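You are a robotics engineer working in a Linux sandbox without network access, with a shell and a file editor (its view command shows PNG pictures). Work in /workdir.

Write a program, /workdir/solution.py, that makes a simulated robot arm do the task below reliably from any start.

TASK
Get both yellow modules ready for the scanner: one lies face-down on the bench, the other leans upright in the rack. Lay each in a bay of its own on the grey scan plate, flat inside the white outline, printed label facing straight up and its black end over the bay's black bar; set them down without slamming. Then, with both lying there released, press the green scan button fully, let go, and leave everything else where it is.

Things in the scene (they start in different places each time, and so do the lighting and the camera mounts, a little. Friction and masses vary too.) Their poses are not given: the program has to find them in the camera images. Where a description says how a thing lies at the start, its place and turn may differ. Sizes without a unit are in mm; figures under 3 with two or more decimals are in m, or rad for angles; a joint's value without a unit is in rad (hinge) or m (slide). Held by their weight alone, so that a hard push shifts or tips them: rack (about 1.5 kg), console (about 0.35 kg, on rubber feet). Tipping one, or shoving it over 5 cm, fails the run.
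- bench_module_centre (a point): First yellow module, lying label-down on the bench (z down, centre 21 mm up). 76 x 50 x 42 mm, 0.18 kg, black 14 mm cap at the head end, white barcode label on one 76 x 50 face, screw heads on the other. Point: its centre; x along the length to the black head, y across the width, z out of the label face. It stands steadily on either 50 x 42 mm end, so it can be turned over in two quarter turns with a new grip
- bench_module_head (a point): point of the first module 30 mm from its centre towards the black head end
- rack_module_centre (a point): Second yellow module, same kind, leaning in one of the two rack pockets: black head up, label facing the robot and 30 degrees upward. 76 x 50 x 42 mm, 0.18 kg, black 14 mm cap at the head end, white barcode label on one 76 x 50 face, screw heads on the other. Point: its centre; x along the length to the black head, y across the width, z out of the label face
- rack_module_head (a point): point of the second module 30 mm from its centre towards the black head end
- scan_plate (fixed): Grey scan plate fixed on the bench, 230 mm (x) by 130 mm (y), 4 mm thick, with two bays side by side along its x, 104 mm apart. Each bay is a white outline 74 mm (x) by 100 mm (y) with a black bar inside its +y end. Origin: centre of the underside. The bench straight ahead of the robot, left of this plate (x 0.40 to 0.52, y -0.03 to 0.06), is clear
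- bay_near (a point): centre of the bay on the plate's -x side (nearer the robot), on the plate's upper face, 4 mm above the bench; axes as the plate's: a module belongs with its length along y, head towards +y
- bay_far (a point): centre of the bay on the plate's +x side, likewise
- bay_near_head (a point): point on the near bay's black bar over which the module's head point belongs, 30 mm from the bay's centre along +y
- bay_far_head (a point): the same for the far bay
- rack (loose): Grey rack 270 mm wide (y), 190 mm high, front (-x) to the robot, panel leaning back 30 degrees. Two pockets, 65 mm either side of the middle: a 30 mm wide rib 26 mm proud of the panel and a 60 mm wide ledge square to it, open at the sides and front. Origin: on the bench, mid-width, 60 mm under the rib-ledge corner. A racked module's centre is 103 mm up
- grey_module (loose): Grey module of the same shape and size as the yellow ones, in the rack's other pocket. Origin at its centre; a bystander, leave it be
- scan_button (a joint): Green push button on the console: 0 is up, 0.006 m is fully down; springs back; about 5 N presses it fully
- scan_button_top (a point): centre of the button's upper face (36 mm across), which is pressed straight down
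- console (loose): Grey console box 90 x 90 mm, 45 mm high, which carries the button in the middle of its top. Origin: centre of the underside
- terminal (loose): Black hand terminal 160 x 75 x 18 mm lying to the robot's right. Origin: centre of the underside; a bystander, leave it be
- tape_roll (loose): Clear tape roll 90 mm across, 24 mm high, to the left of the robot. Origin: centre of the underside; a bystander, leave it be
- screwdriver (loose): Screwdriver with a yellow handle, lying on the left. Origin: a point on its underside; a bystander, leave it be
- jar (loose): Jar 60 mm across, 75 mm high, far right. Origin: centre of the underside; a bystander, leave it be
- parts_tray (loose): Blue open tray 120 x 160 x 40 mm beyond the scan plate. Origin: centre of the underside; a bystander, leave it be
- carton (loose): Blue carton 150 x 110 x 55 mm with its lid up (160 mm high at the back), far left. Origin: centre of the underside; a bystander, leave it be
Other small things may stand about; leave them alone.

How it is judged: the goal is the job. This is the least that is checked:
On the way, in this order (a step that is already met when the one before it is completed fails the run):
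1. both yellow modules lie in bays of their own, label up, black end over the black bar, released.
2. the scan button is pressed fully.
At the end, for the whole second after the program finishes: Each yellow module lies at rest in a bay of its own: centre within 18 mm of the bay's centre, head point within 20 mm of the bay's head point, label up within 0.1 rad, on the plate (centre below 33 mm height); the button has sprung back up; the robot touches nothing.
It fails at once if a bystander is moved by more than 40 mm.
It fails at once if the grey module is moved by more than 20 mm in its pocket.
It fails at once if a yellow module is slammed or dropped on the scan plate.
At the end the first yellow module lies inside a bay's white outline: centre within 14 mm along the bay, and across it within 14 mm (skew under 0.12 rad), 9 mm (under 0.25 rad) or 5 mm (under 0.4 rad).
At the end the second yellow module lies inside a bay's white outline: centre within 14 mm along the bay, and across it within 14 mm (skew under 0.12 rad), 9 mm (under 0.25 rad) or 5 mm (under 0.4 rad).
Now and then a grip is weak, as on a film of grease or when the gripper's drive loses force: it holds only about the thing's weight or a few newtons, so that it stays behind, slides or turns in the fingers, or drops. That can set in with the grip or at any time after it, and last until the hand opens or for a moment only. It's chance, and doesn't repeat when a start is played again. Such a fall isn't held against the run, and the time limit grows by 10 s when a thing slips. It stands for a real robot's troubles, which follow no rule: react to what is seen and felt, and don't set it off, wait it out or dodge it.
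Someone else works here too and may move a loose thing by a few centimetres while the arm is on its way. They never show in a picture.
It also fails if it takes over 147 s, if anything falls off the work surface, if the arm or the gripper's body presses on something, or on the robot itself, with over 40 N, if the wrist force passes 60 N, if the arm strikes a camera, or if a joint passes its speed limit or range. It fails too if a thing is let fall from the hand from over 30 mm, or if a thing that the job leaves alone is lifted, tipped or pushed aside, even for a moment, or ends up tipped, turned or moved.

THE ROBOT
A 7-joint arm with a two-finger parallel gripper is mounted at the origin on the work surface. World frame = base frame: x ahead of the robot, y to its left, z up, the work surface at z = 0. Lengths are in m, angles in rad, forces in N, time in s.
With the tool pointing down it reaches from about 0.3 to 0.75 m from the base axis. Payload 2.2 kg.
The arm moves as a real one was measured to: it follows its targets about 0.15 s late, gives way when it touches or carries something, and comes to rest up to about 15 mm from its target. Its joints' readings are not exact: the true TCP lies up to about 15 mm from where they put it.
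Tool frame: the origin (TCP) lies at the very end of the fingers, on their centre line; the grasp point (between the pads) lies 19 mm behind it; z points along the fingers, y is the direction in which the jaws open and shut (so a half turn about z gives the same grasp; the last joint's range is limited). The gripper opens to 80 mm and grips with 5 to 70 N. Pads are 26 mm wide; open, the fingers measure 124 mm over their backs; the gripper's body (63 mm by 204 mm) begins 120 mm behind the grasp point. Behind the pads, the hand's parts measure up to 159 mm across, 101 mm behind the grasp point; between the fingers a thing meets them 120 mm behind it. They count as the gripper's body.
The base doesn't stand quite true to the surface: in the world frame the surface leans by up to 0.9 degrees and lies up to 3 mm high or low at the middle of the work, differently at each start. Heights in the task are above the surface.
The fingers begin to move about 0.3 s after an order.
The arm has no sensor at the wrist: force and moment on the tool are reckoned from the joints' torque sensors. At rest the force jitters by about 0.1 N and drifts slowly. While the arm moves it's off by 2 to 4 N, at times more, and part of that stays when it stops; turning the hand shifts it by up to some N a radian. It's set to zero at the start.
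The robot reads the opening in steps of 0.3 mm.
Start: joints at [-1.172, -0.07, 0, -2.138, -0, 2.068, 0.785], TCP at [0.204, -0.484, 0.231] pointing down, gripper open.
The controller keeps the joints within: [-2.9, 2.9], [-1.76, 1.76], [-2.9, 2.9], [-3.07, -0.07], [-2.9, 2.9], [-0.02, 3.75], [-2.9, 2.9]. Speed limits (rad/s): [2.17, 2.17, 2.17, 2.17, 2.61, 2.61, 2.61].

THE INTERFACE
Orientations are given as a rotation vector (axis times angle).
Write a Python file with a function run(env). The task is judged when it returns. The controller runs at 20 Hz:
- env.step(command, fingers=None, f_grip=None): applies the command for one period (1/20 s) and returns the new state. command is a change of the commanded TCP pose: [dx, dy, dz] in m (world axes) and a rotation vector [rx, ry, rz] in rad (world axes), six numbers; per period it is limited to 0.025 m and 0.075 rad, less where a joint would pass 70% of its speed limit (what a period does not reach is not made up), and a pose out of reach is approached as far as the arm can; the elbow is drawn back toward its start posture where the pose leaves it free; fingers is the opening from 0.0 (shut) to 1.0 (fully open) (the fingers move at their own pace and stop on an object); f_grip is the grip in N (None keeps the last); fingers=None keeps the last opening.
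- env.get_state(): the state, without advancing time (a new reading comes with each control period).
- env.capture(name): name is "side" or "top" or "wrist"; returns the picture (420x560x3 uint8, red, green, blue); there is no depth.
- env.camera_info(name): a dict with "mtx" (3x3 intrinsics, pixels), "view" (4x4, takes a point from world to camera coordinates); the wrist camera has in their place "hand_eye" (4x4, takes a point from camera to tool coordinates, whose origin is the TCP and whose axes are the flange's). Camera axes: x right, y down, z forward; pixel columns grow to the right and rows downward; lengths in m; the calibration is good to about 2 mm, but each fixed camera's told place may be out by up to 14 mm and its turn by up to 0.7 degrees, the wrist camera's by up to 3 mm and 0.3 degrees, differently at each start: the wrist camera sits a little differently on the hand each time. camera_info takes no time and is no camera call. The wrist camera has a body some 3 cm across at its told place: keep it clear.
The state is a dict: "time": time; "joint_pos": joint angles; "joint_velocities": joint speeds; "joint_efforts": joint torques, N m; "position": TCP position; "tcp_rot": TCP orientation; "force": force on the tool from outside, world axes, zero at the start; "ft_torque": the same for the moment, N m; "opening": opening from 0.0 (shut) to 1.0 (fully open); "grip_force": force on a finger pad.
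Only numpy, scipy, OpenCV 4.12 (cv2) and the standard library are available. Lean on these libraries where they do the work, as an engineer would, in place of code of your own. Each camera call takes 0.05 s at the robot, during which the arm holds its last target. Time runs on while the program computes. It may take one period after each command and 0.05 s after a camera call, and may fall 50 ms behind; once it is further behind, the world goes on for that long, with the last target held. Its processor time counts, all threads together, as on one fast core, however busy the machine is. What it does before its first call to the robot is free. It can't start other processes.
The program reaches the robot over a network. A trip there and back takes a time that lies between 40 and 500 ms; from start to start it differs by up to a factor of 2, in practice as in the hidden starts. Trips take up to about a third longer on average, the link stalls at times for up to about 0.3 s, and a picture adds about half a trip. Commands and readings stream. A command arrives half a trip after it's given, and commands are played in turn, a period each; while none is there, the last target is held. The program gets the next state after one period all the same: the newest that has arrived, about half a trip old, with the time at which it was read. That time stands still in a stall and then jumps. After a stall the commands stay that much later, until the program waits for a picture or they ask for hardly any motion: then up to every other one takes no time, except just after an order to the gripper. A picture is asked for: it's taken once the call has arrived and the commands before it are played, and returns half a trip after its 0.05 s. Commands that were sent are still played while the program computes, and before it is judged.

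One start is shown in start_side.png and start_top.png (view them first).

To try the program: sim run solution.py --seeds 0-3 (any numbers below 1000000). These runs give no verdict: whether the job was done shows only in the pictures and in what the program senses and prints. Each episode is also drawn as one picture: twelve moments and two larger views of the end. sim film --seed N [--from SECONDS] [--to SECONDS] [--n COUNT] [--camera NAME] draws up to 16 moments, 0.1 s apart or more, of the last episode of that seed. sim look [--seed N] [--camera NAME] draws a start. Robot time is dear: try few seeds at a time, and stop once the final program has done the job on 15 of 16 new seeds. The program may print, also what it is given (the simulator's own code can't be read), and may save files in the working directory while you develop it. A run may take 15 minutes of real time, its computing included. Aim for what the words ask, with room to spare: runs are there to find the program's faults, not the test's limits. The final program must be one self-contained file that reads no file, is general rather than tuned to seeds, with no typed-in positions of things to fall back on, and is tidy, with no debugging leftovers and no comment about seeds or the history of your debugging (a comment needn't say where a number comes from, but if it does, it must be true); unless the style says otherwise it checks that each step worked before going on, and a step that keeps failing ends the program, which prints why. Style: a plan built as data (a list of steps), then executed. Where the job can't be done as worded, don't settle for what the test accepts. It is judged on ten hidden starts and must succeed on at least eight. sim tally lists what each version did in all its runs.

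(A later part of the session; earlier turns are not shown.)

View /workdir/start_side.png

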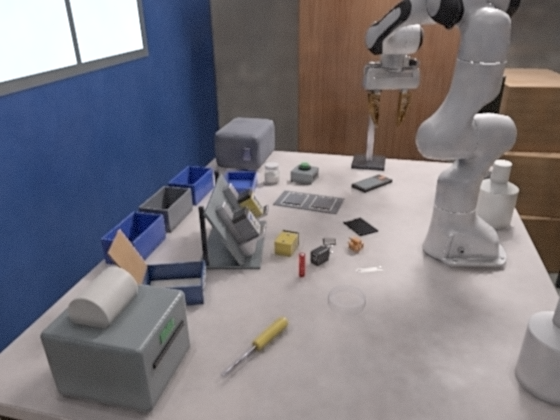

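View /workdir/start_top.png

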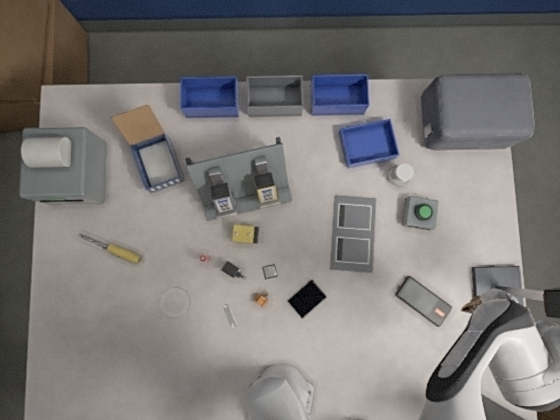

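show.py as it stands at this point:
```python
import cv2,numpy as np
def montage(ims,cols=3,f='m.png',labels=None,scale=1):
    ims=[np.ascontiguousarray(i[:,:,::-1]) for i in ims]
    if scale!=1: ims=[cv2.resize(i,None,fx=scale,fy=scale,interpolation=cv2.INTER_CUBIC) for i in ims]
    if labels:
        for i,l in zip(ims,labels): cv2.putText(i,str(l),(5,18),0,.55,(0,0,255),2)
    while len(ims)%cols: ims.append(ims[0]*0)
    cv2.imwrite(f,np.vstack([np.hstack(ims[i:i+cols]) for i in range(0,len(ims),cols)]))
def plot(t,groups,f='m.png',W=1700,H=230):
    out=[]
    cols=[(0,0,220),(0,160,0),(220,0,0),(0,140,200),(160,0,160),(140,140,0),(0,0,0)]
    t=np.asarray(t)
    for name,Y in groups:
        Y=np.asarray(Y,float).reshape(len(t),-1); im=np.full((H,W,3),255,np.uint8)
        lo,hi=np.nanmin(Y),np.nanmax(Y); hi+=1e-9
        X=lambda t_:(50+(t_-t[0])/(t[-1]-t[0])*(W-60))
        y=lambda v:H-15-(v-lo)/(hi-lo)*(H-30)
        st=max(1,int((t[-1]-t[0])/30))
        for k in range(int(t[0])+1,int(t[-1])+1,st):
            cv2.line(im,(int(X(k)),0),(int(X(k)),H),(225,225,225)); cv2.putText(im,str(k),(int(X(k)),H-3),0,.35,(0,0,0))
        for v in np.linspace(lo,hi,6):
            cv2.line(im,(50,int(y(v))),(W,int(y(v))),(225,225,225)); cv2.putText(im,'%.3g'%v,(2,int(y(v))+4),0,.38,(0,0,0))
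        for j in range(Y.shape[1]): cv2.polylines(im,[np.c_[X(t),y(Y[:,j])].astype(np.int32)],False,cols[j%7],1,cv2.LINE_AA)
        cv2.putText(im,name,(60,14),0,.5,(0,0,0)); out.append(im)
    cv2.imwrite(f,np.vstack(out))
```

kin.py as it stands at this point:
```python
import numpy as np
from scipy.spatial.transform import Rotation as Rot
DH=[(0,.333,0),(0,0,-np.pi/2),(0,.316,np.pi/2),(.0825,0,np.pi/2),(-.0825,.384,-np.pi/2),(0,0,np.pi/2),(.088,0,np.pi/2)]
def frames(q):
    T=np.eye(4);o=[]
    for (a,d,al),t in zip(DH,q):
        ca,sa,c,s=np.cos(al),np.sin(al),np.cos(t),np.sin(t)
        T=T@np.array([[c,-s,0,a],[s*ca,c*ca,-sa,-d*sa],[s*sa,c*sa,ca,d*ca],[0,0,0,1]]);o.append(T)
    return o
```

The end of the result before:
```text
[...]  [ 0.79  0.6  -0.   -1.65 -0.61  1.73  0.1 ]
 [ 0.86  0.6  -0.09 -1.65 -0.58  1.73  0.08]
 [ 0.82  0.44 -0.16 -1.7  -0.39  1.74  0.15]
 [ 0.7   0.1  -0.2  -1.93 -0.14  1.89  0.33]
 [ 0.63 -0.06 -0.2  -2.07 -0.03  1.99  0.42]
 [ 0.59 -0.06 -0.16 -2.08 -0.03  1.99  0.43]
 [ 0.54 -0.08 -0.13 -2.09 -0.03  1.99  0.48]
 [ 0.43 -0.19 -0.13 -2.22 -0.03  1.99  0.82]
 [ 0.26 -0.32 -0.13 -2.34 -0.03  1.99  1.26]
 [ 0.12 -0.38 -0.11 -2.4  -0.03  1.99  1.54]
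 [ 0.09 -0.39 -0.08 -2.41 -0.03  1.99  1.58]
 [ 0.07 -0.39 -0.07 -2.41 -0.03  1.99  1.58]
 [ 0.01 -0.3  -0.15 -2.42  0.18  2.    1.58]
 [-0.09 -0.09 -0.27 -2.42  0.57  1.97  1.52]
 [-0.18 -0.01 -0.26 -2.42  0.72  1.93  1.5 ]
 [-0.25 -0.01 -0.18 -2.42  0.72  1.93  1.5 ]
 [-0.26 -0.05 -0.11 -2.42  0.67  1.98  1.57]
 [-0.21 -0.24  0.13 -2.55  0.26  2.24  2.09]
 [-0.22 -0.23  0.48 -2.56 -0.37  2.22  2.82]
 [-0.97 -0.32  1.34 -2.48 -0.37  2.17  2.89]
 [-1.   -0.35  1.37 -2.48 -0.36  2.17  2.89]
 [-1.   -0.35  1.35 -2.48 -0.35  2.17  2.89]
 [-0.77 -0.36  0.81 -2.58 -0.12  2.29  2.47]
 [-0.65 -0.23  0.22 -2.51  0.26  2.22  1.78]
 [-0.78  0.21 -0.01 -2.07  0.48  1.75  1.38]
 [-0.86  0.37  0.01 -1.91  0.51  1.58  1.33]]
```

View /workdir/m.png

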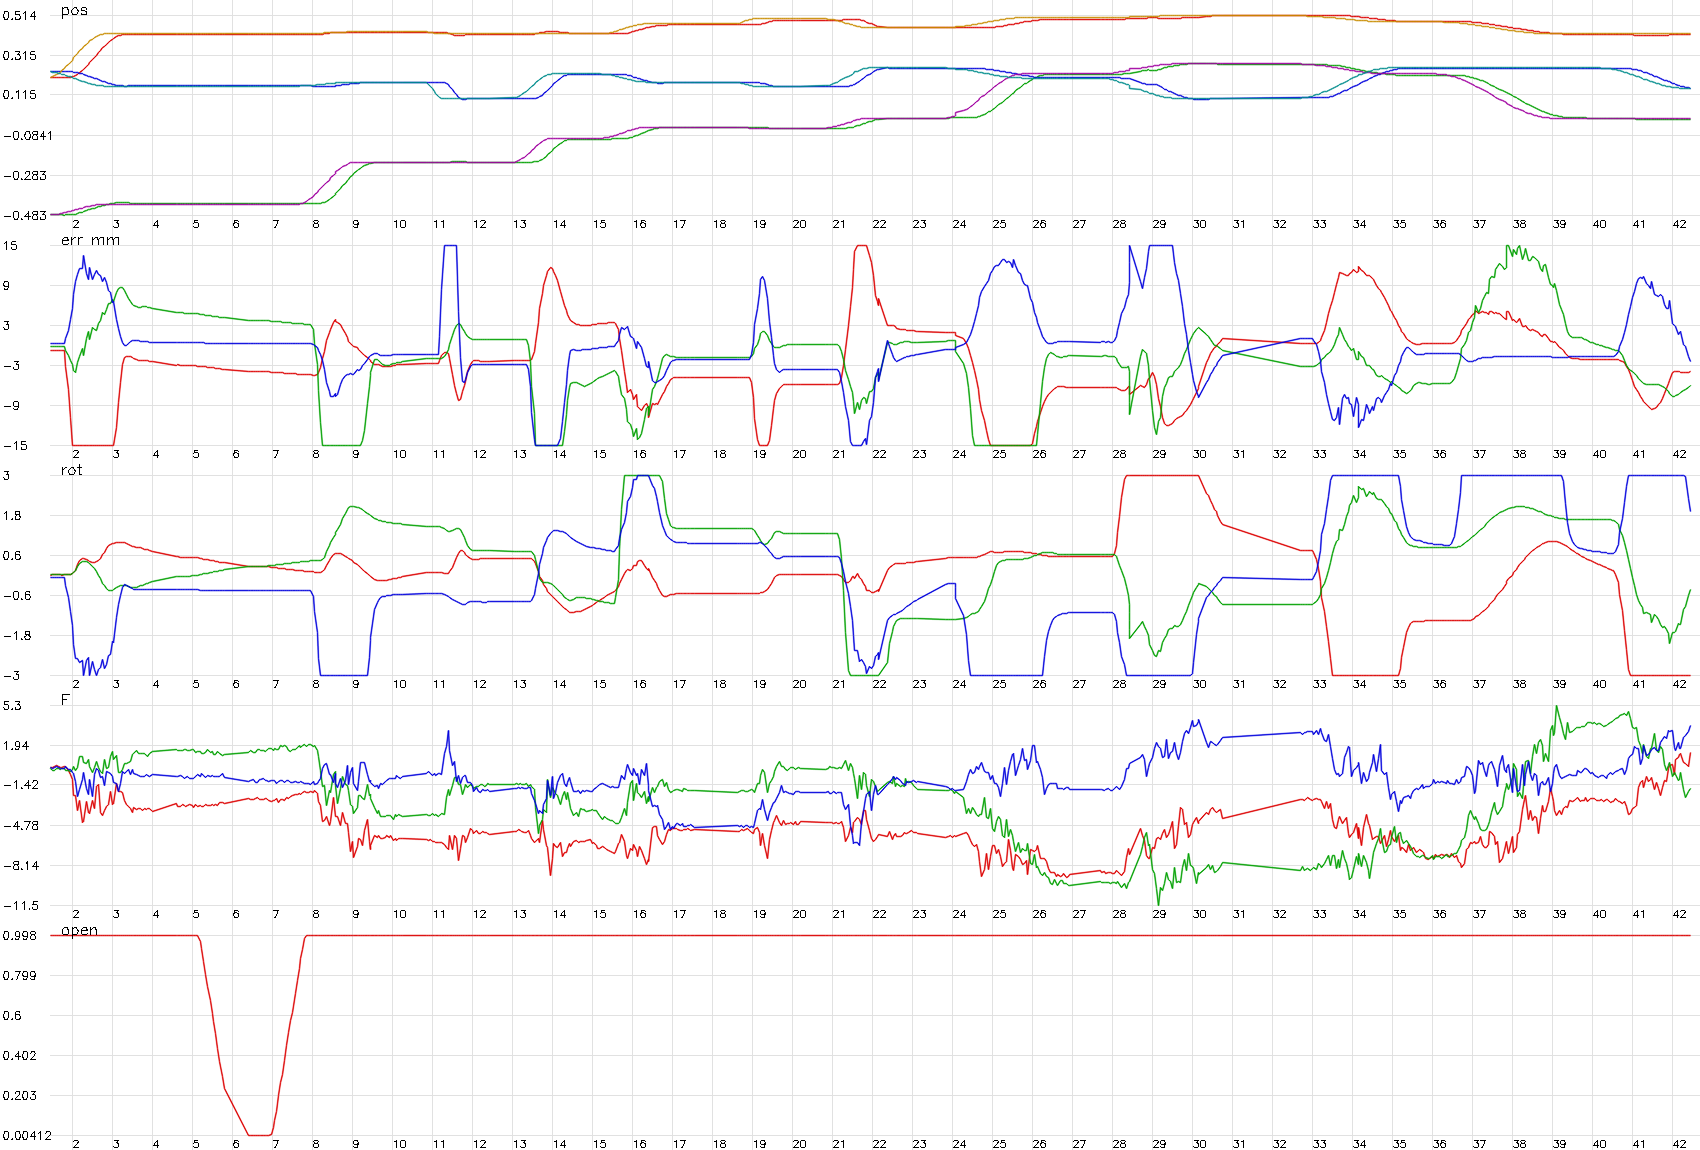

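```bash
cd /workdir; python3 -c "
from show import *
import pickle
log,pics=pickle.load(open('d/p1.pkl','rb'))
P={p[0]:p[2] for p in pics if p[1]=='wrist'}
def c(n,x,y,r=70): return P[n][y-r:y+r,x-r:x+r]
montage([c('rack2',280,200),c('mod1',290,195),c('mod0',315,190),c('plate',75,80),c('mid',360,110),c('btn',290,170)],3,'m.png',scale=4)
from kin import Rot
p=[p for p in pics if p[0]=='plate2'][0]
s=p[3];T=np.eye(4);T[:3,:3]=Rot.from_rotvec(s['tcp_rot']).as_matrix();T[:3,3]=s['position']
C=T@p[4]['hand_eye'];K=p[4]['mtx'];V=np.linalg.inv(C)
# ortho 0.25mm/px
A=np.array([[0,-.00025,.57],[-.00025,0,-.11],[0,0,.004],[0,0,1]])
H=K@V[:3]@A
o=cv2.warpPerspective(p[2],H,(900,1100),flags=cv2.WARP_INVERSE_MAP|cv2.INTER_CUBIC)
cv2.imwrite('m2.png',o[:,:,::-1])
"
```

View /workdir/m.png

View /workdir/m2.png

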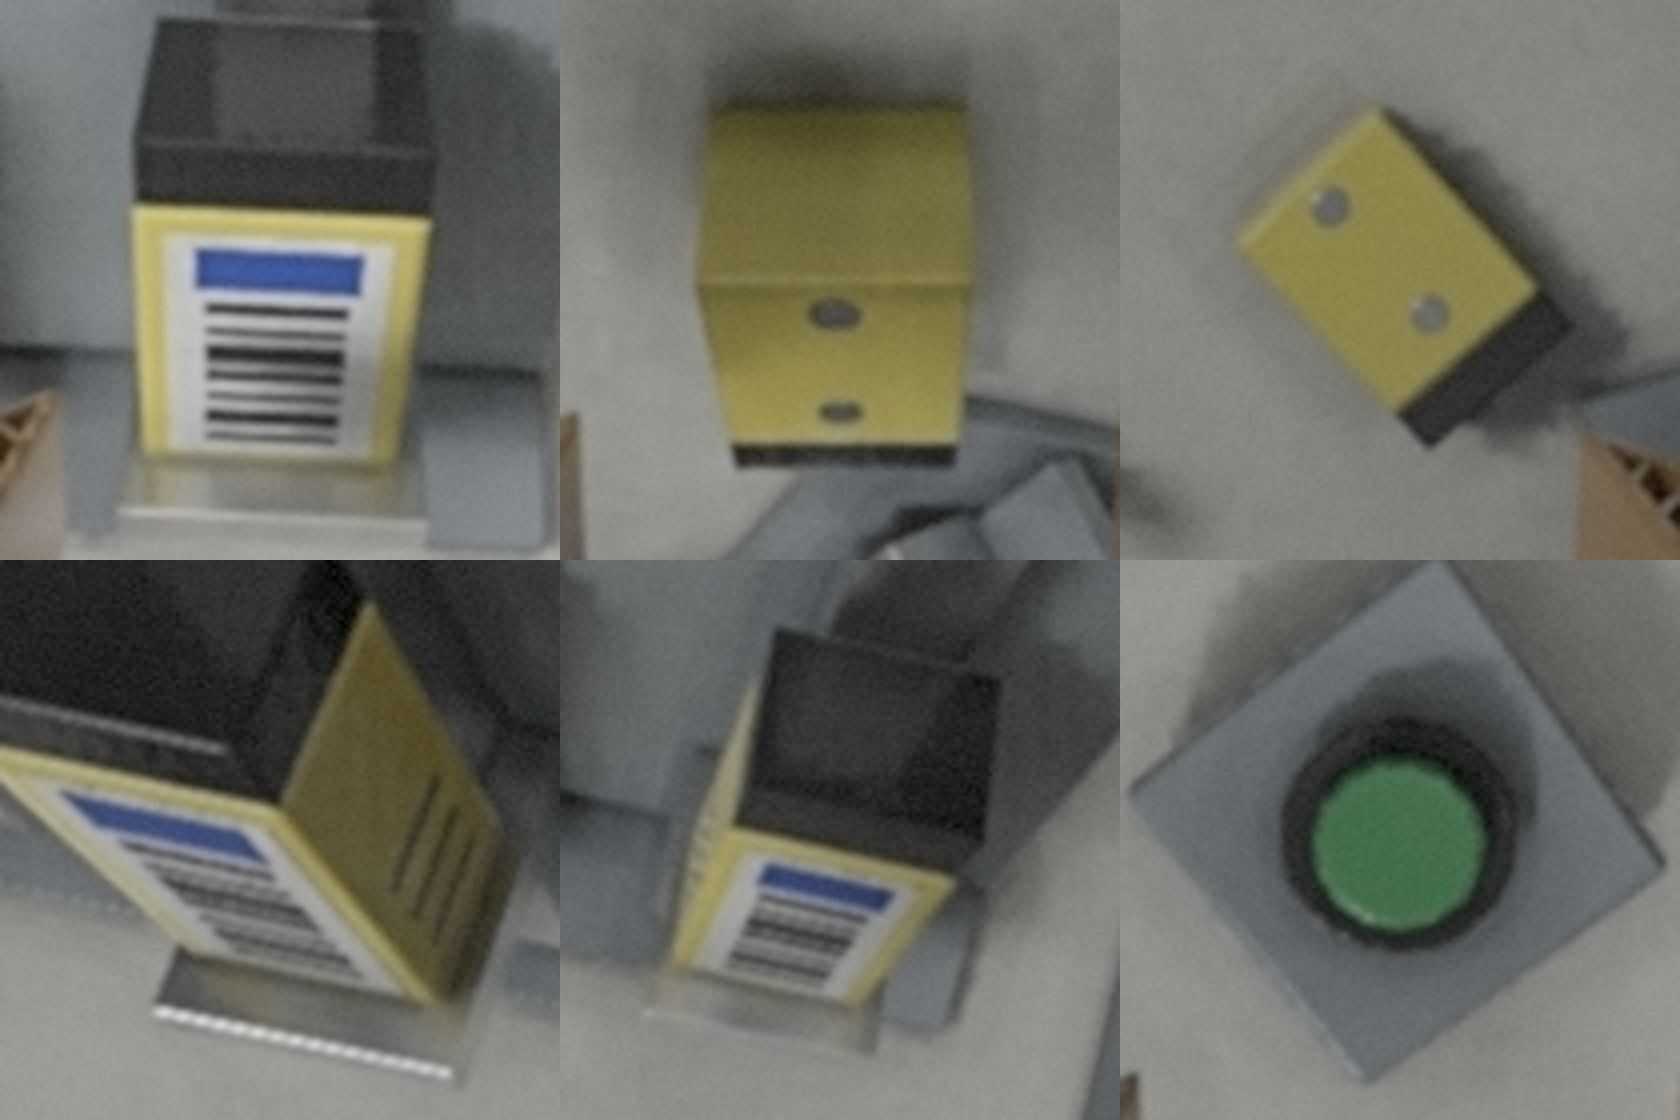

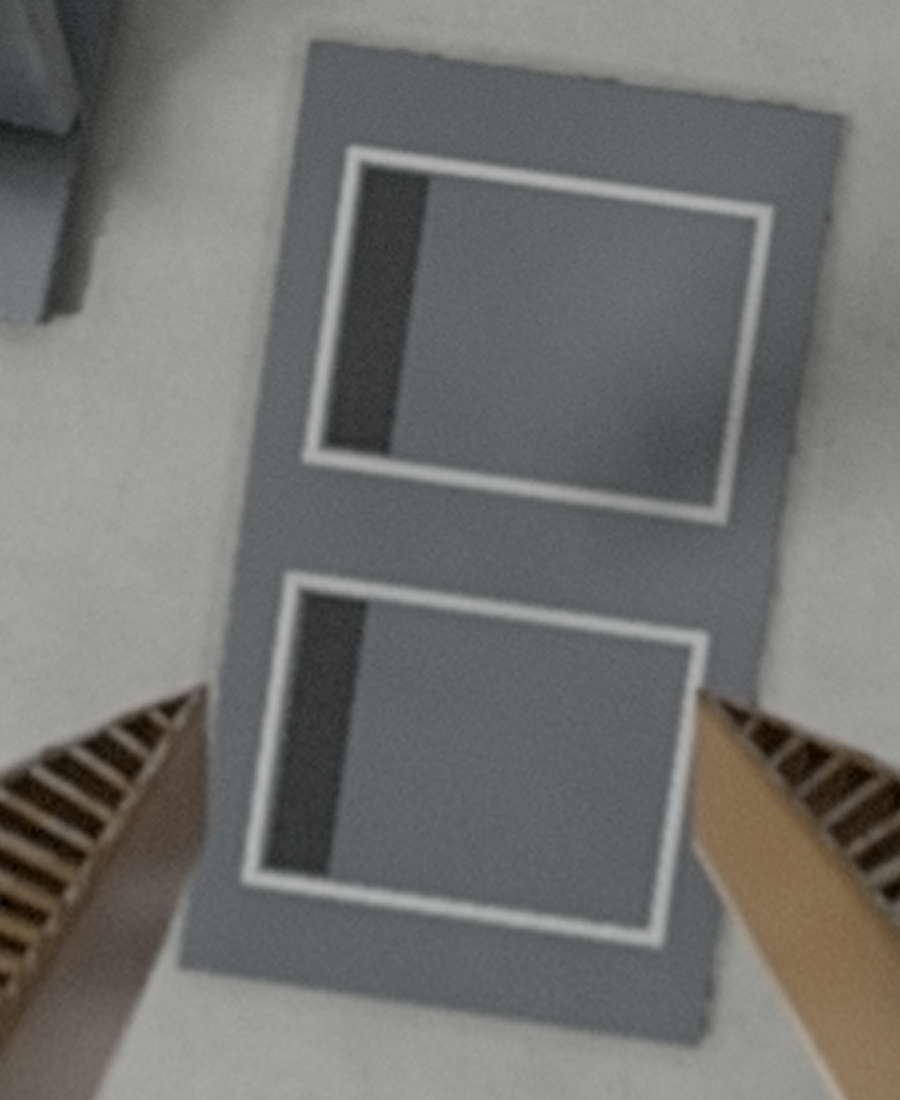

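```bash
cd /workdir; mkdir -p tops; for s in $(seq 0 47); do f=$(sim look --seed $s --camera top | awk '{print $2}'); mv $f tops/$s.png; done; python3 -c "
from show import *
ims=[cv2.imread(f'tops/{s}.png')[80:320,80:480,::-1] for s in range(6,48)]
montage(ims[:20],4,'m.png',list(range(6,26)));montage(ims[20:40],4,'m2.png',list(range(26,46)))"
```

View /workdir/m.png

View /workdir/m2.png

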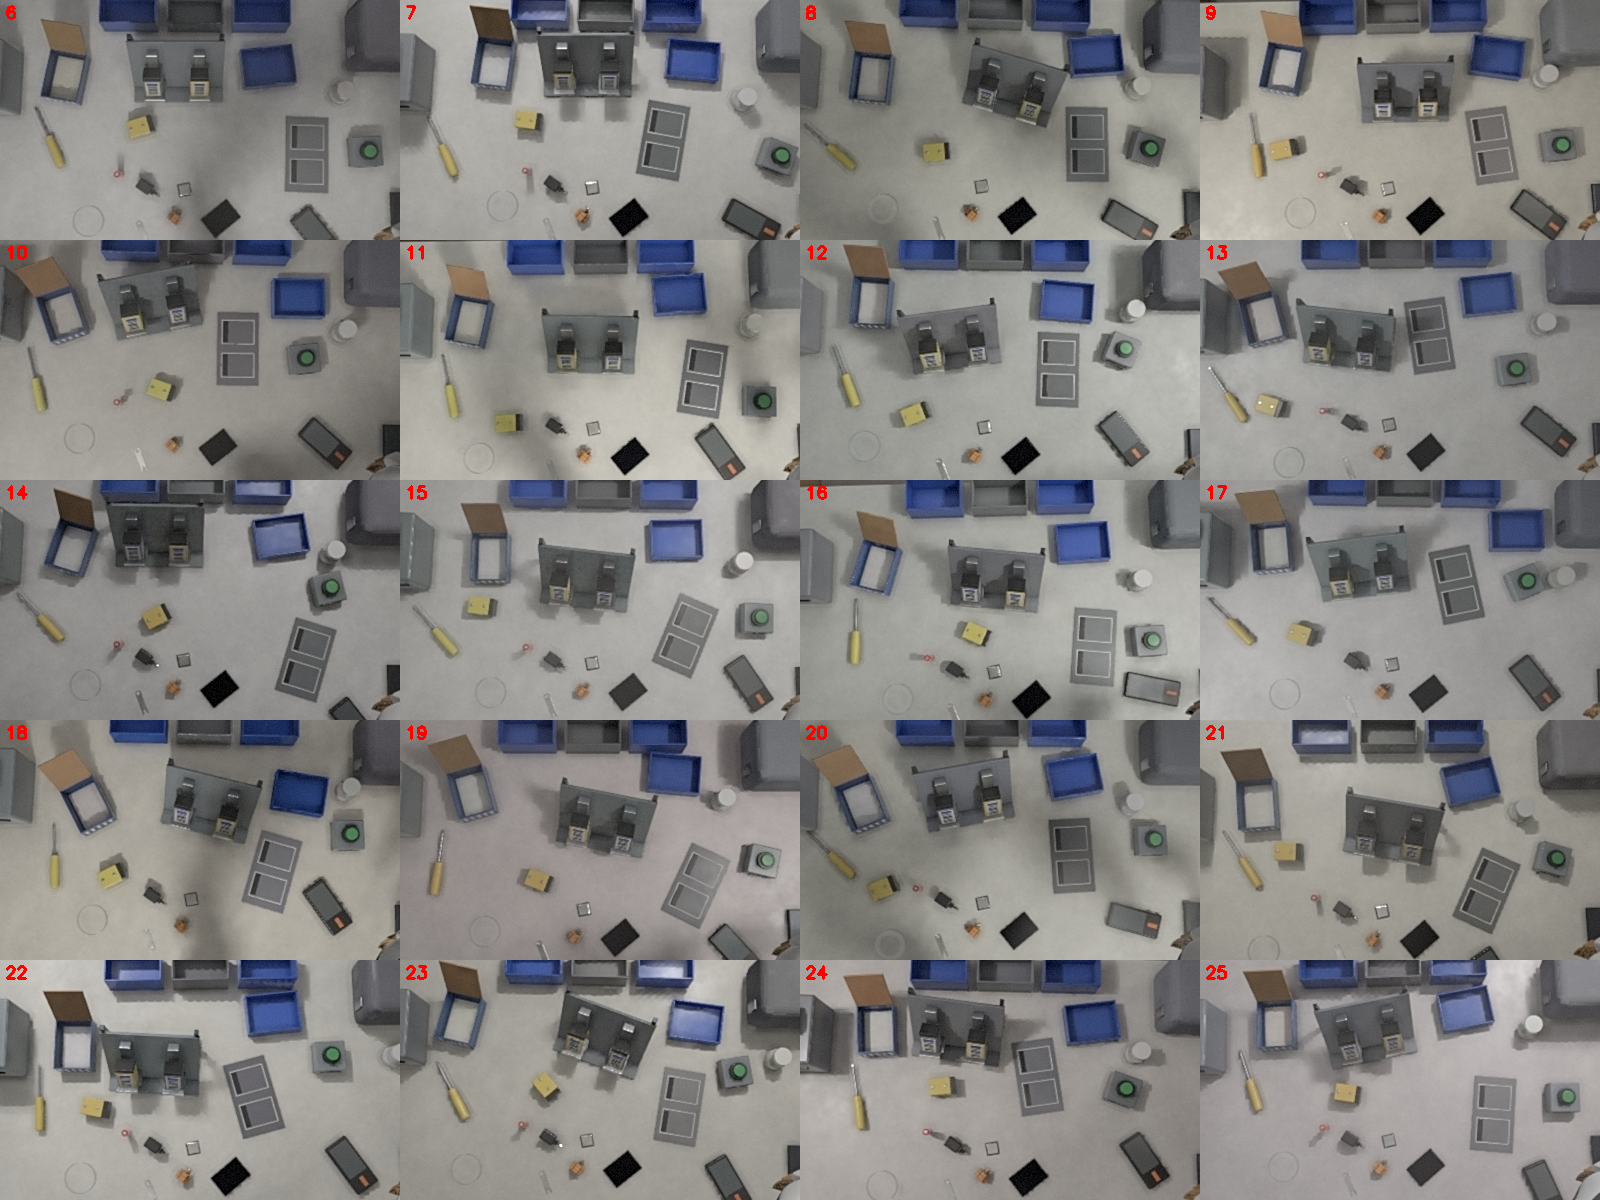

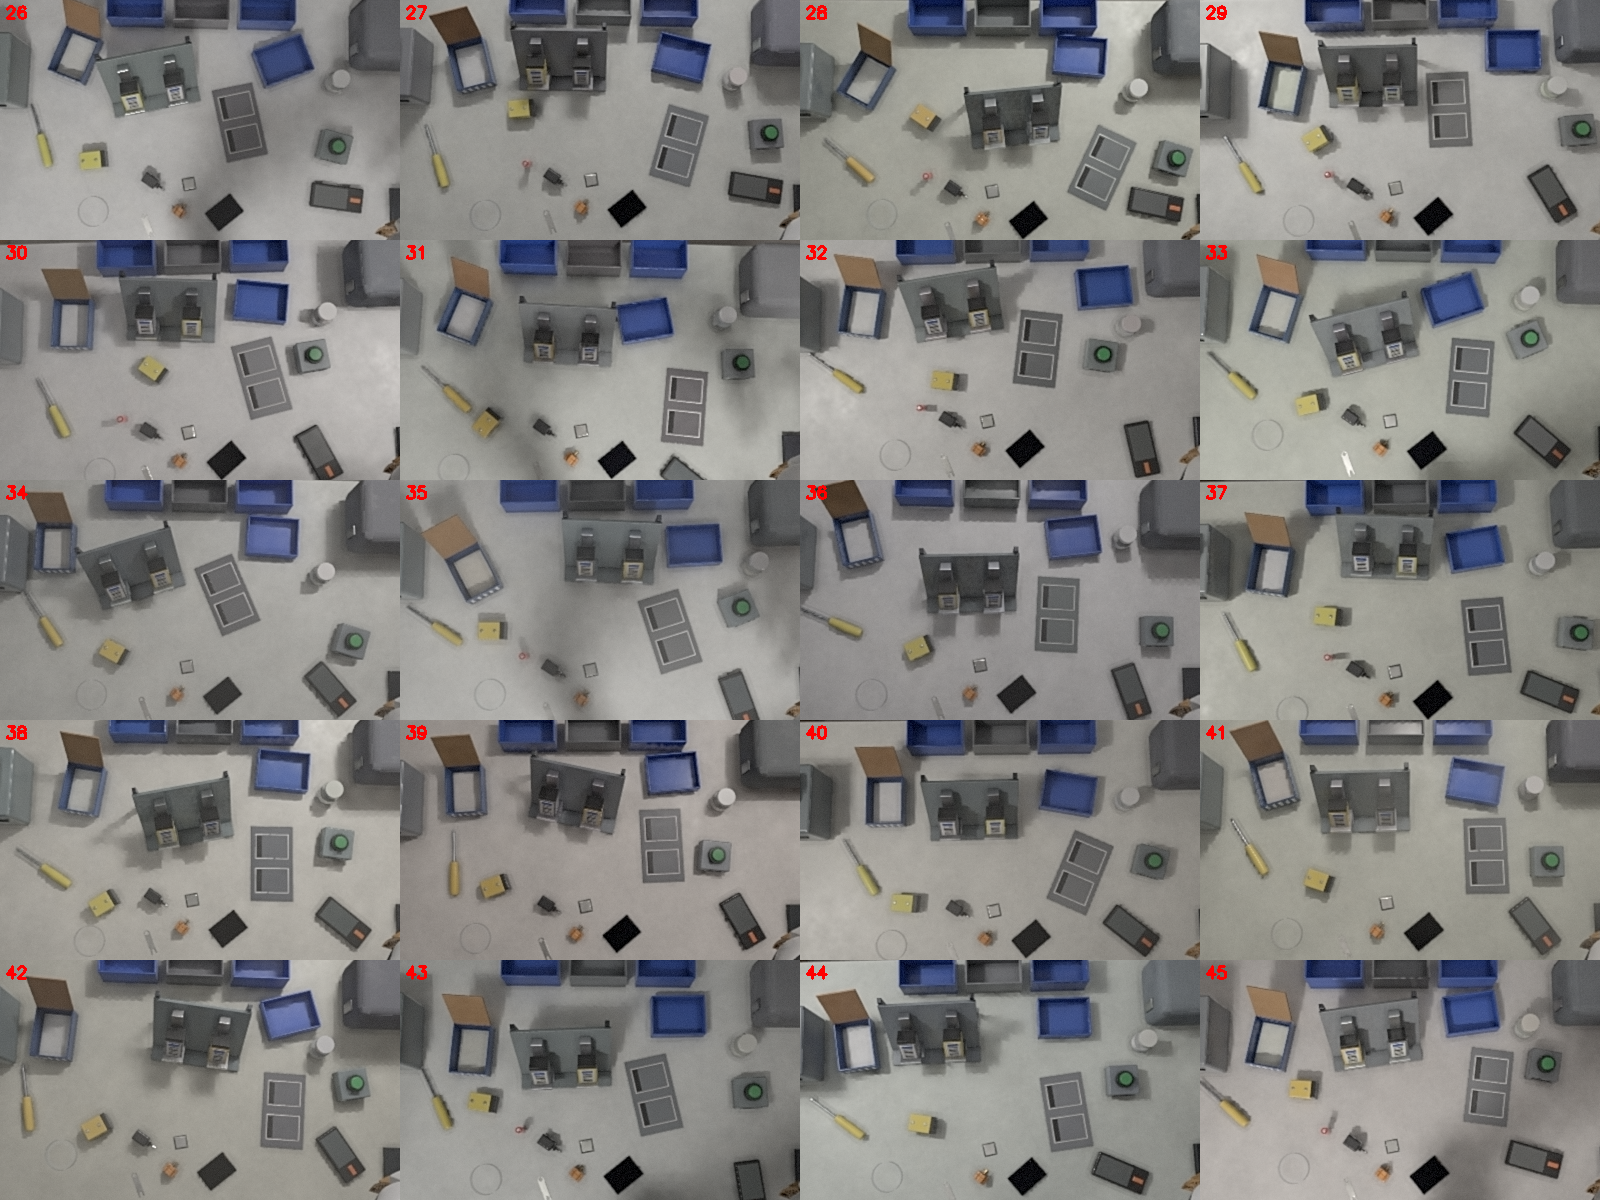

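```bash
cd /workdir; mkdir -p wr; for s in $(seq 0 23); do f=$(sim look --seed $s --camera wrist | awk '{print $2}'); mv $f wr/$s.png; done; cat > col.py <<'E'
from show import *
import pickle
def wb(im):
    f=im.astype(np.float32); s=f[::6,::6].reshape(-1,3)+1
    g=s[(s.min(1)>.72*s.max(1))&(s.max(1)>60)]
    return f/np.median(g/g.mean(1,keepdims=True),0).astype(np.float32)
for s in range(48):
    im=cv2.imread(f'tops/{s}.png')[:,:,::-1]
    h=cv2.cvtColor(wb(im)/255,cv2.COLOR_RGB2HSV)
    m=((h[...,1]>.25)&(h[...,0]>15)&(h[...,0]<75)&(h[...,2]>.2)).astype(np.uint8);m[:80]=0;m[310:]=0;m[:,:90]=0;m[:,440:]=0
    n,l,st,c=cv2.connectedComponentsWithStats(m)
    print(s,[(st[i,4],*np.round(np.median(h[l==i],0)*[1,100,100]).astype(int).tolist()) for i in range(1,n) if st[i,4]>15].__repr__().replace('np.int32',''))
for s in range(24):
    im=cv2.imread(f'wr/{s}.png')[:,:,::-1]
    h=cv2.cvtColor(cv2.GaussianBlur(wb(im),(0,0),.8)/255,cv2.COLOR_RGB2HSV)
    m=(h[...,1]>.3)&(h[...,0]<75)&(h[...,2]>.2);m[:230]=0
    print(s,np.percentile(h[m][:,0],[5,50,95,99.5]).round())
log,pics=pickle.load(open('d/p1.pkl','rb'))
o=[]
for p in pics:
    if p[1]=='wrist' and p[0] in('rack2','mod1','mid'):
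        f=wb(p[2]);R,G,B=f[...,0],f[...,1],f[...,2]
        y=(G-B-1.5*np.abs(R-G))/(np.maximum(R,G)+15)
        o.append(np.repeat(np.clip(y*400+60,0,255).astype(np.uint8)[...,None],3,2))
montage(o+[cv2.imread(f'wr/{s}.png')[:,:,::-1] for s in (19,20,22)],3)
E
python3 col.py
```

View /workdir/m.png

```text
0 [((1237), 26, 36, 56), ((379), 52, 36, 72), ((287), 52, 34, 69), ((136), 27, 42, 61), ((64), 19, 36, 40)]
1 [((1045), 27, 36, 58), ((380), 55, 39, 71), ((287), 55, 37, 68), ((128), 28, 42, 62), ((84), 18, 39, 38)]
2 [((936), 30, 37, 42), ((372), 47, 41, 60), ((275), 46, 39, 59), ((124), 27, 43, 48), ((74), 20, 39, 38)]
3 [((1075), 29, 38, 30), ((355), 43, 35, 72), ((312), 44, 38, 66), ((128), 27, 40, 59)]
4 [((974), 31, 33, 50), ((398), 49, 39, 66), ((276), 48, 39, 62), ((119), 28, 43, 39), ((103), 18, 35, 43)]
5 [((916), 31, 36, 50), ((367), 45, 37, 62), ((292), 45, 36, 59), ((133), 27, 43, 50)]
6 [((939), 32, 34, 46), ((372), 49, 36, 63), ((267), 49, 37, 59), ((115), 26, 36, 47)]
7 [((980), 32, 39, 28), ((379), 49, 37, 69), ((287), 49, 38, 64), ((129), 27, 42, 54)]
8 [((1027), 27, 36, 40), ((373), 52, 38, 55), ((297), 52, 38, 45), ((126), 27, 42, 53)]
9 [((900), 28, 32, 57), ((348), 43, 35, 70), ((300), 43, 39, 64), ((136), 27, 42, 57), ((52), 16, 35, 44)]
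10 [((1069), 28, 32, 43), ((254), 57, 33, 60), ((335), 58, 34, 62), ((110), 26, 36, 53), ((45), 16, 38, 34)]
11 [((878), 28, 34, 55), ((272), 56, 35, 63), ((340), 57, 37, 52), ((121), 28, 40, 63), ((26), 15, 35, 49)]
12 [((1039), 26, 35, 42), ((312), 51, 37, 66), ((420), 51, 38, 67), ((133), 27, 42, 59), ((56), 16, 31, 62)]
13 [((1052), 28, 33, 42), ((18), 47, 27, 37), ((263), 47, 33, 61), ((195), 47, 29, 69), ((109), 27, 37, 51)]
14 [((872), 29, 40, 25), ((416), 46, 40, 57), ((304), 46, 39, 54), ((131), 27, 42, 46)]
15 [((872), 27, 28, 38), ((350), 53, 34, 64), ((250), 53, 34, 63), ((106), 26, 35, 55), ((20), 15, 33, 49)]
16 [((59), 30, 36, 33), ((833), 30, 36, 44), ((396), 52, 37, 69), ((291), 52, 35, 66), ((125), 27, 42, 48)]
17 [((1035), 32, 32, 45), ((229), 47, 33, 65), ((321), 47, 32, 68), ((116), 26, 36, 54), ((31), 16, 32, 48)]
18 [((1028), 29, 31, 53), ((258), 53, 36, 63), ((355), 54, 37, 66), ((96), 17, 36, 40), ((121), 28, 42, 42)]
19 [((1011), 33, 29, 39), ((289), 45, 35, 57), ((374), 45, 36, 59), ((114), 28, 37, 47)]
20 [((1124), 28, 32, 48), ((297), 47, 39, 43), ((389), 47, 39, 47), ((52), 17, 30, 59), ((122), 26, 41, 55)]
21 [((22), 27, 26, 32), ((24), 28, 26, 31), ((322), 43, 33, 63), ((264), 43, 34, 59), ((110), 26, 36, 52)]
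22 [((982), 28, 35, 31), ((23), 45, 28, 40), ((285), 47, 39, 64), ((382), 47, 36, 71), ((127), 27, 40, 57)]
23 [((912), 28, 38, 32), ((368), 48, 36, 68), ((299), 48, 33, 63), ((136), 27, 39, 54)]
24 [((1078), 27, 38, 46), ((339), 50, 34, 67), ((289), 50, 36, 63), ((124), 27, 38, 51), ((69), 20, 40, 45)]
25 [((968), 31, 33, 36), ((261), 45, 32, 66), ((366), 45, 34, 69), ((111), 28, 35, 59)]
26 [((879), 29, 36, 47), ((264), 57, 36, 63), ((361), 58, 36, 68), ((77), 20, 33, 49), ((110), 26, 36, 47)]
27 [((1121), 26, 42, 28), ((392), 51, 37, 60), ((310), 51, 37, 58), ((130), 27, 41, 50)]
28 [((719), 31, 37, 33), ((346), 40, 35, 67), ((295), 41, 38, 63), ((131), 26, 38, 55)]
29 [((885), 31, 36, 39), ((380), 51, 35, 71), ((290), 51, 38, 66), ((17), 19, 36, 23), ((123), 27, 43, 54)]
30 [((938), 31, 31, 38), ((362), 53, 35, 64), ((288), 53, 35, 61), ((125), 26, 38, 53), ((37), 18, 32, 42)]
31 [((901), 26, 36, 46), ((300), 44, 40, 56), ((416), 44, 40, 53), ((128), 27, 41, 62)]
32 [((1008), 30, 36, 50), ((293), 49, 41, 63), ((379), 49, 40, 65), ((134), 28, 42, 50), ((57), 20, 41, 40)]
33 [((937), 25, 34, 59), ((303), 50, 36, 67), ((381), 50, 35, 74), ((135), 26, 39, 63)]
34 [((902), 28, 28, 35), ((261), 46, 34, 59), ((352), 46, 34, 61), ((102), 25, 35, 52), ((65), 17, 32, 50)]
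35 [((1108), 29, 31, 52), ((247), 48, 34, 63), ((357), 48, 35, 66), ((93), 25, 32, 45)]
36 [((1205), 30, 40, 28), ((290), 51, 36, 56), ((396), 51, 36, 58), ((116), 26, 39, 48), ((45), 20, 34, 39)]
37 [((975), 28, 34, 49), ((370), 54, 36, 66), ((302), 54, 34, 61), ((141), 27, 43, 51)]
38 [((902), 29, 32, 33), ((276), 53, 35, 64), ((359), 52, 34, 64), ((114), 27, 37, 55), ((44), 20, 34, 49)]
39 [((1043), 31, 38, 33), ((298), 44, 38, 54), ((407), 45, 39, 56), ((128), 28, 41, 48), ((75), 16, 38, 44)]
40 [((1016), 29, 36, 42), ((232), 56, 32, 61), ((289), 56, 32, 65), ((120), 26, 39, 51), ((66), 16, 34, 35)]
41 [((1160), 26, 32, 37), ((303), 47, 34, 62), ((402), 47, 37, 65), ((137), 26, 38, 54)]
42 [((907), 25, 28, 32), ((309), 44, 35, 61), ((362), 43, 33, 63), ((122), 26, 36, 54)]
43 [((1034), 29, 38, 47), ((383), 49, 40, 61), ((310), 49, 41, 56), ((139), 27, 41, 51)]
44 [((1046), 25, 37, 43), ((276), 48, 37, 69), ((368), 47, 36, 72), ((123), 26, 40, 57), ((78), 18, 41, 45)]
45 [((981), 31, 35, 56), ((389), 46, 40, 72), ((316), 46, 39, 67), ((101), 17, 39, 39), ((142), 28, 41, 63)]
46 [((1064), 28, 34, 53), ((279), 49, 38, 60), ((387), 49, 39, 66), ((135), 27, 41, 56)]
47 [((876), 29, 34, 38), ((297), 44, 38, 65), ((396), 44, 38, 68), ((16), 16, 41, 33), ((128), 26, 40, 58)]
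0 [27. 29. 32. 33.]
1 [25. 28. 31. 33.]
2 [28. 31. 33. 37.]
3 [28. 31. 33. 33.]
4 [26. 29. 32. 33.]
5 [27. 30. 32. 33.]
6 [26. 28. 31. 32.]
7 [29. 31. 33. 41.]
8 [28. 30. 32. 33.]
9 [28. 30. 32. 33.]
10 [26. 29. 31. 33.]
11 [25. 29. 31. 32.]
12 [30. 31. 32. 33.]
13 [28. 30. 32. 33.]
14 [30. 32. 33. 33.]
15 [30. 32. 33. 34.]
16 [30. 31. 33. 33.]
17 [28. 30. 33. 33.]
18 [27. 29. 32. 32.]
19 [30. 35. 36. 37.]
20 [27. 29. 31. 32.]
21 [27. 30. 31. 32.]
22 [28. 30. 32. 33.]
23 [30. 32. 33. 34.]
```

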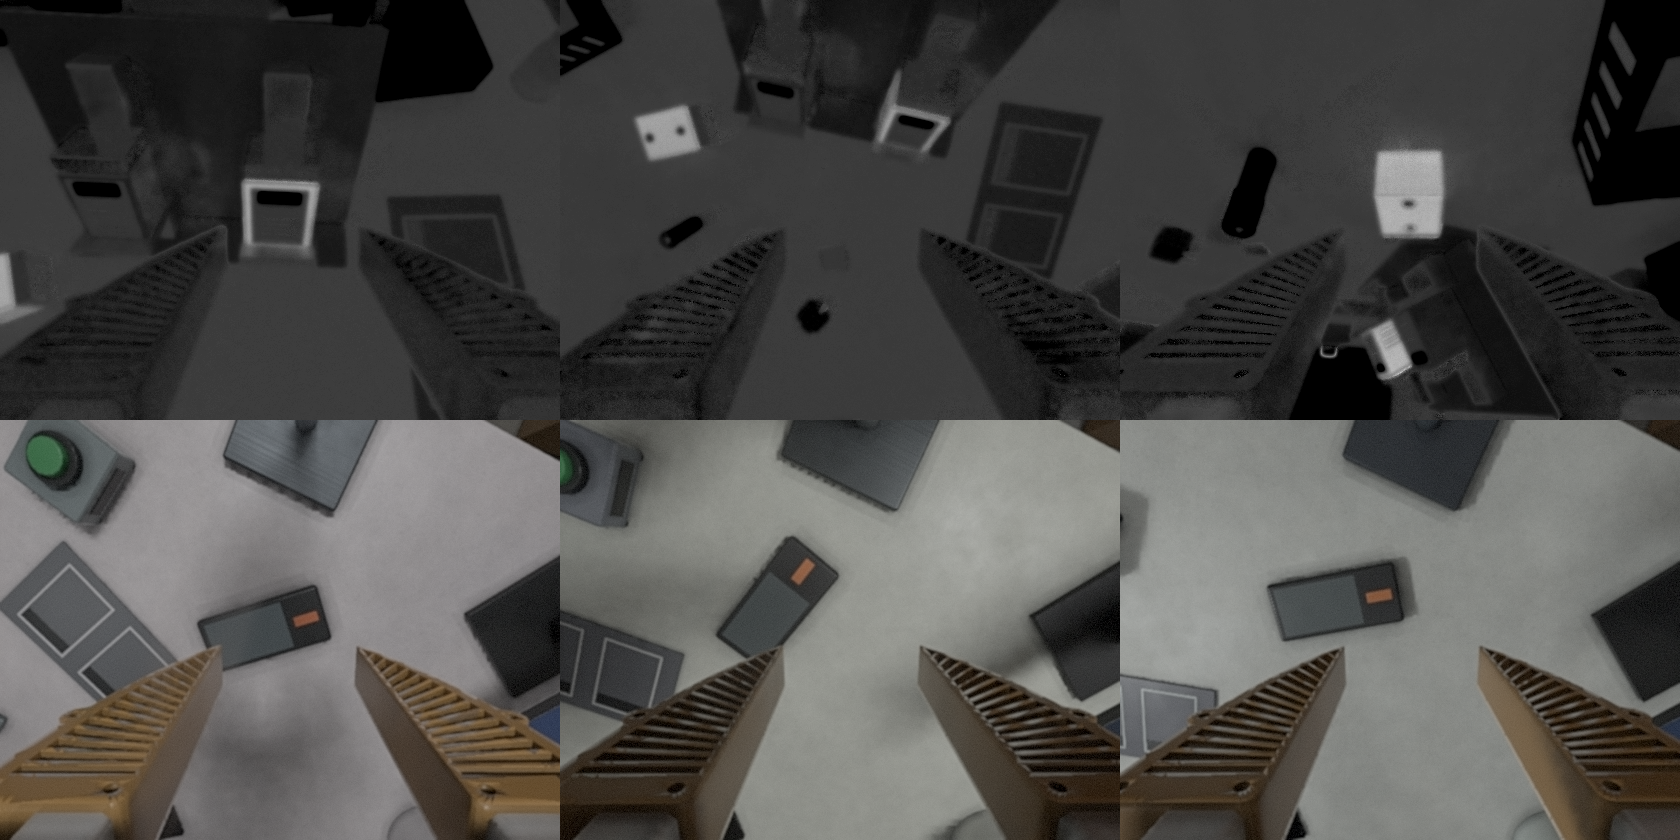

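```bash
cd /workdir; cat > geo.py <<'E'
from show import *
from kin import Rot
import pickle
np.set_printoptions(precision=4,suppress=True)
log,pics=pickle.load(open('d/p1.pkl','rb'))
P={(p[0],p[1]):p for p in pics}
i=P['btn','wrist'][4];K=i['mtx'];E=i['hand_eye']
def bx(u,v,x):
    d=E[:3,:3]@np.linalg.inv(K)@[u,v,1];return E[:3,3]+d*(x-E[0,3])/d[0]
def by(u,v,y):
    d=E[:3,:3]@np.linalg.inv(K)@[u,v,1];return E[:3,3]+d*(y-E[1,3])/d[1]
print('inner faces');
for u,v,y in [(223,230,-.04),(226,265,-.04),(361,230,.04),(360,265,.04),(141,385,-.04),(162,419,-.04),(481,385,.04),(443,419,.04)]: print(by(u,v,y))
print('closed front face')
for u,v in [(293,229),(250,255),(200,292),(188,300),(141,382),(303,385),(482,382),(390,292),(402,300)]: print(bx(u,v,.013))
def tri(a,b):
    A=[];B=[]
    for n,(u,v) in (('top',a),('side',b)):
        i=P['start',n][4];M=i['mtx']@i['view'][:3]
        for r in (u*M[2]-M[0],v*M[2]-M[1]): A.append(r[:3]);B.append(-r[3])
    return np.linalg.lstsq(np.array(A),np.array(B),rcond=None)[0]
print('battery',tri((197,253),(309,261)),'button',tri((424,233),(329,176)),'lid',tri((100,120),(125,237)),tri((137,103),(148,250)),'roll',tri((40,137),(108,292)))
print('pole base',tri((497,292),(375,172)))
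montage([P['start','side'][2],P['start','top'][2],P['st1','side'][2],P['btnclosed','wrist'][2]],2,scale=1.6)
E
python3 geo.py
```

View /workdir/m.png

```text
inner faces
[ 0.0086 -0.04    0.0022]
[-0.0163 -0.04    0.0073]
[ 0.0125  0.04   -0.0101]
[-0.0076  0.04   -0.0124]
[ 0.0054 -0.04   -0.1162]
[-0.0153 -0.04   -0.1064]
[ 0.0115  0.04   -0.1229]
[-0.0108  0.04   -0.1106]
closed front face
[ 0.013   0.0017 -0.0099]
[ 0.013  -0.0189 -0.0488]
[ 0.013  -0.033  -0.0827]
[ 0.013  -0.0356 -0.0881]
[ 0.013  -0.0361 -0.1237]
[ 0.013  -0.0002 -0.1246]
[ 0.013   0.0396 -0.1237]
[ 0.013   0.0325 -0.0827]
[ 0.013   0.0347 -0.0881]
battery [0.388  0.2206 0.0533] button [ 0.4394 -0.4418  0.0375] lid [0.749  0.4561 0.1903] [0.783  0.3717 0.1195] roll [0.6968 0.6186 0.1738]
pole base [ 0.2679 -0.6645 -0.0064]
```

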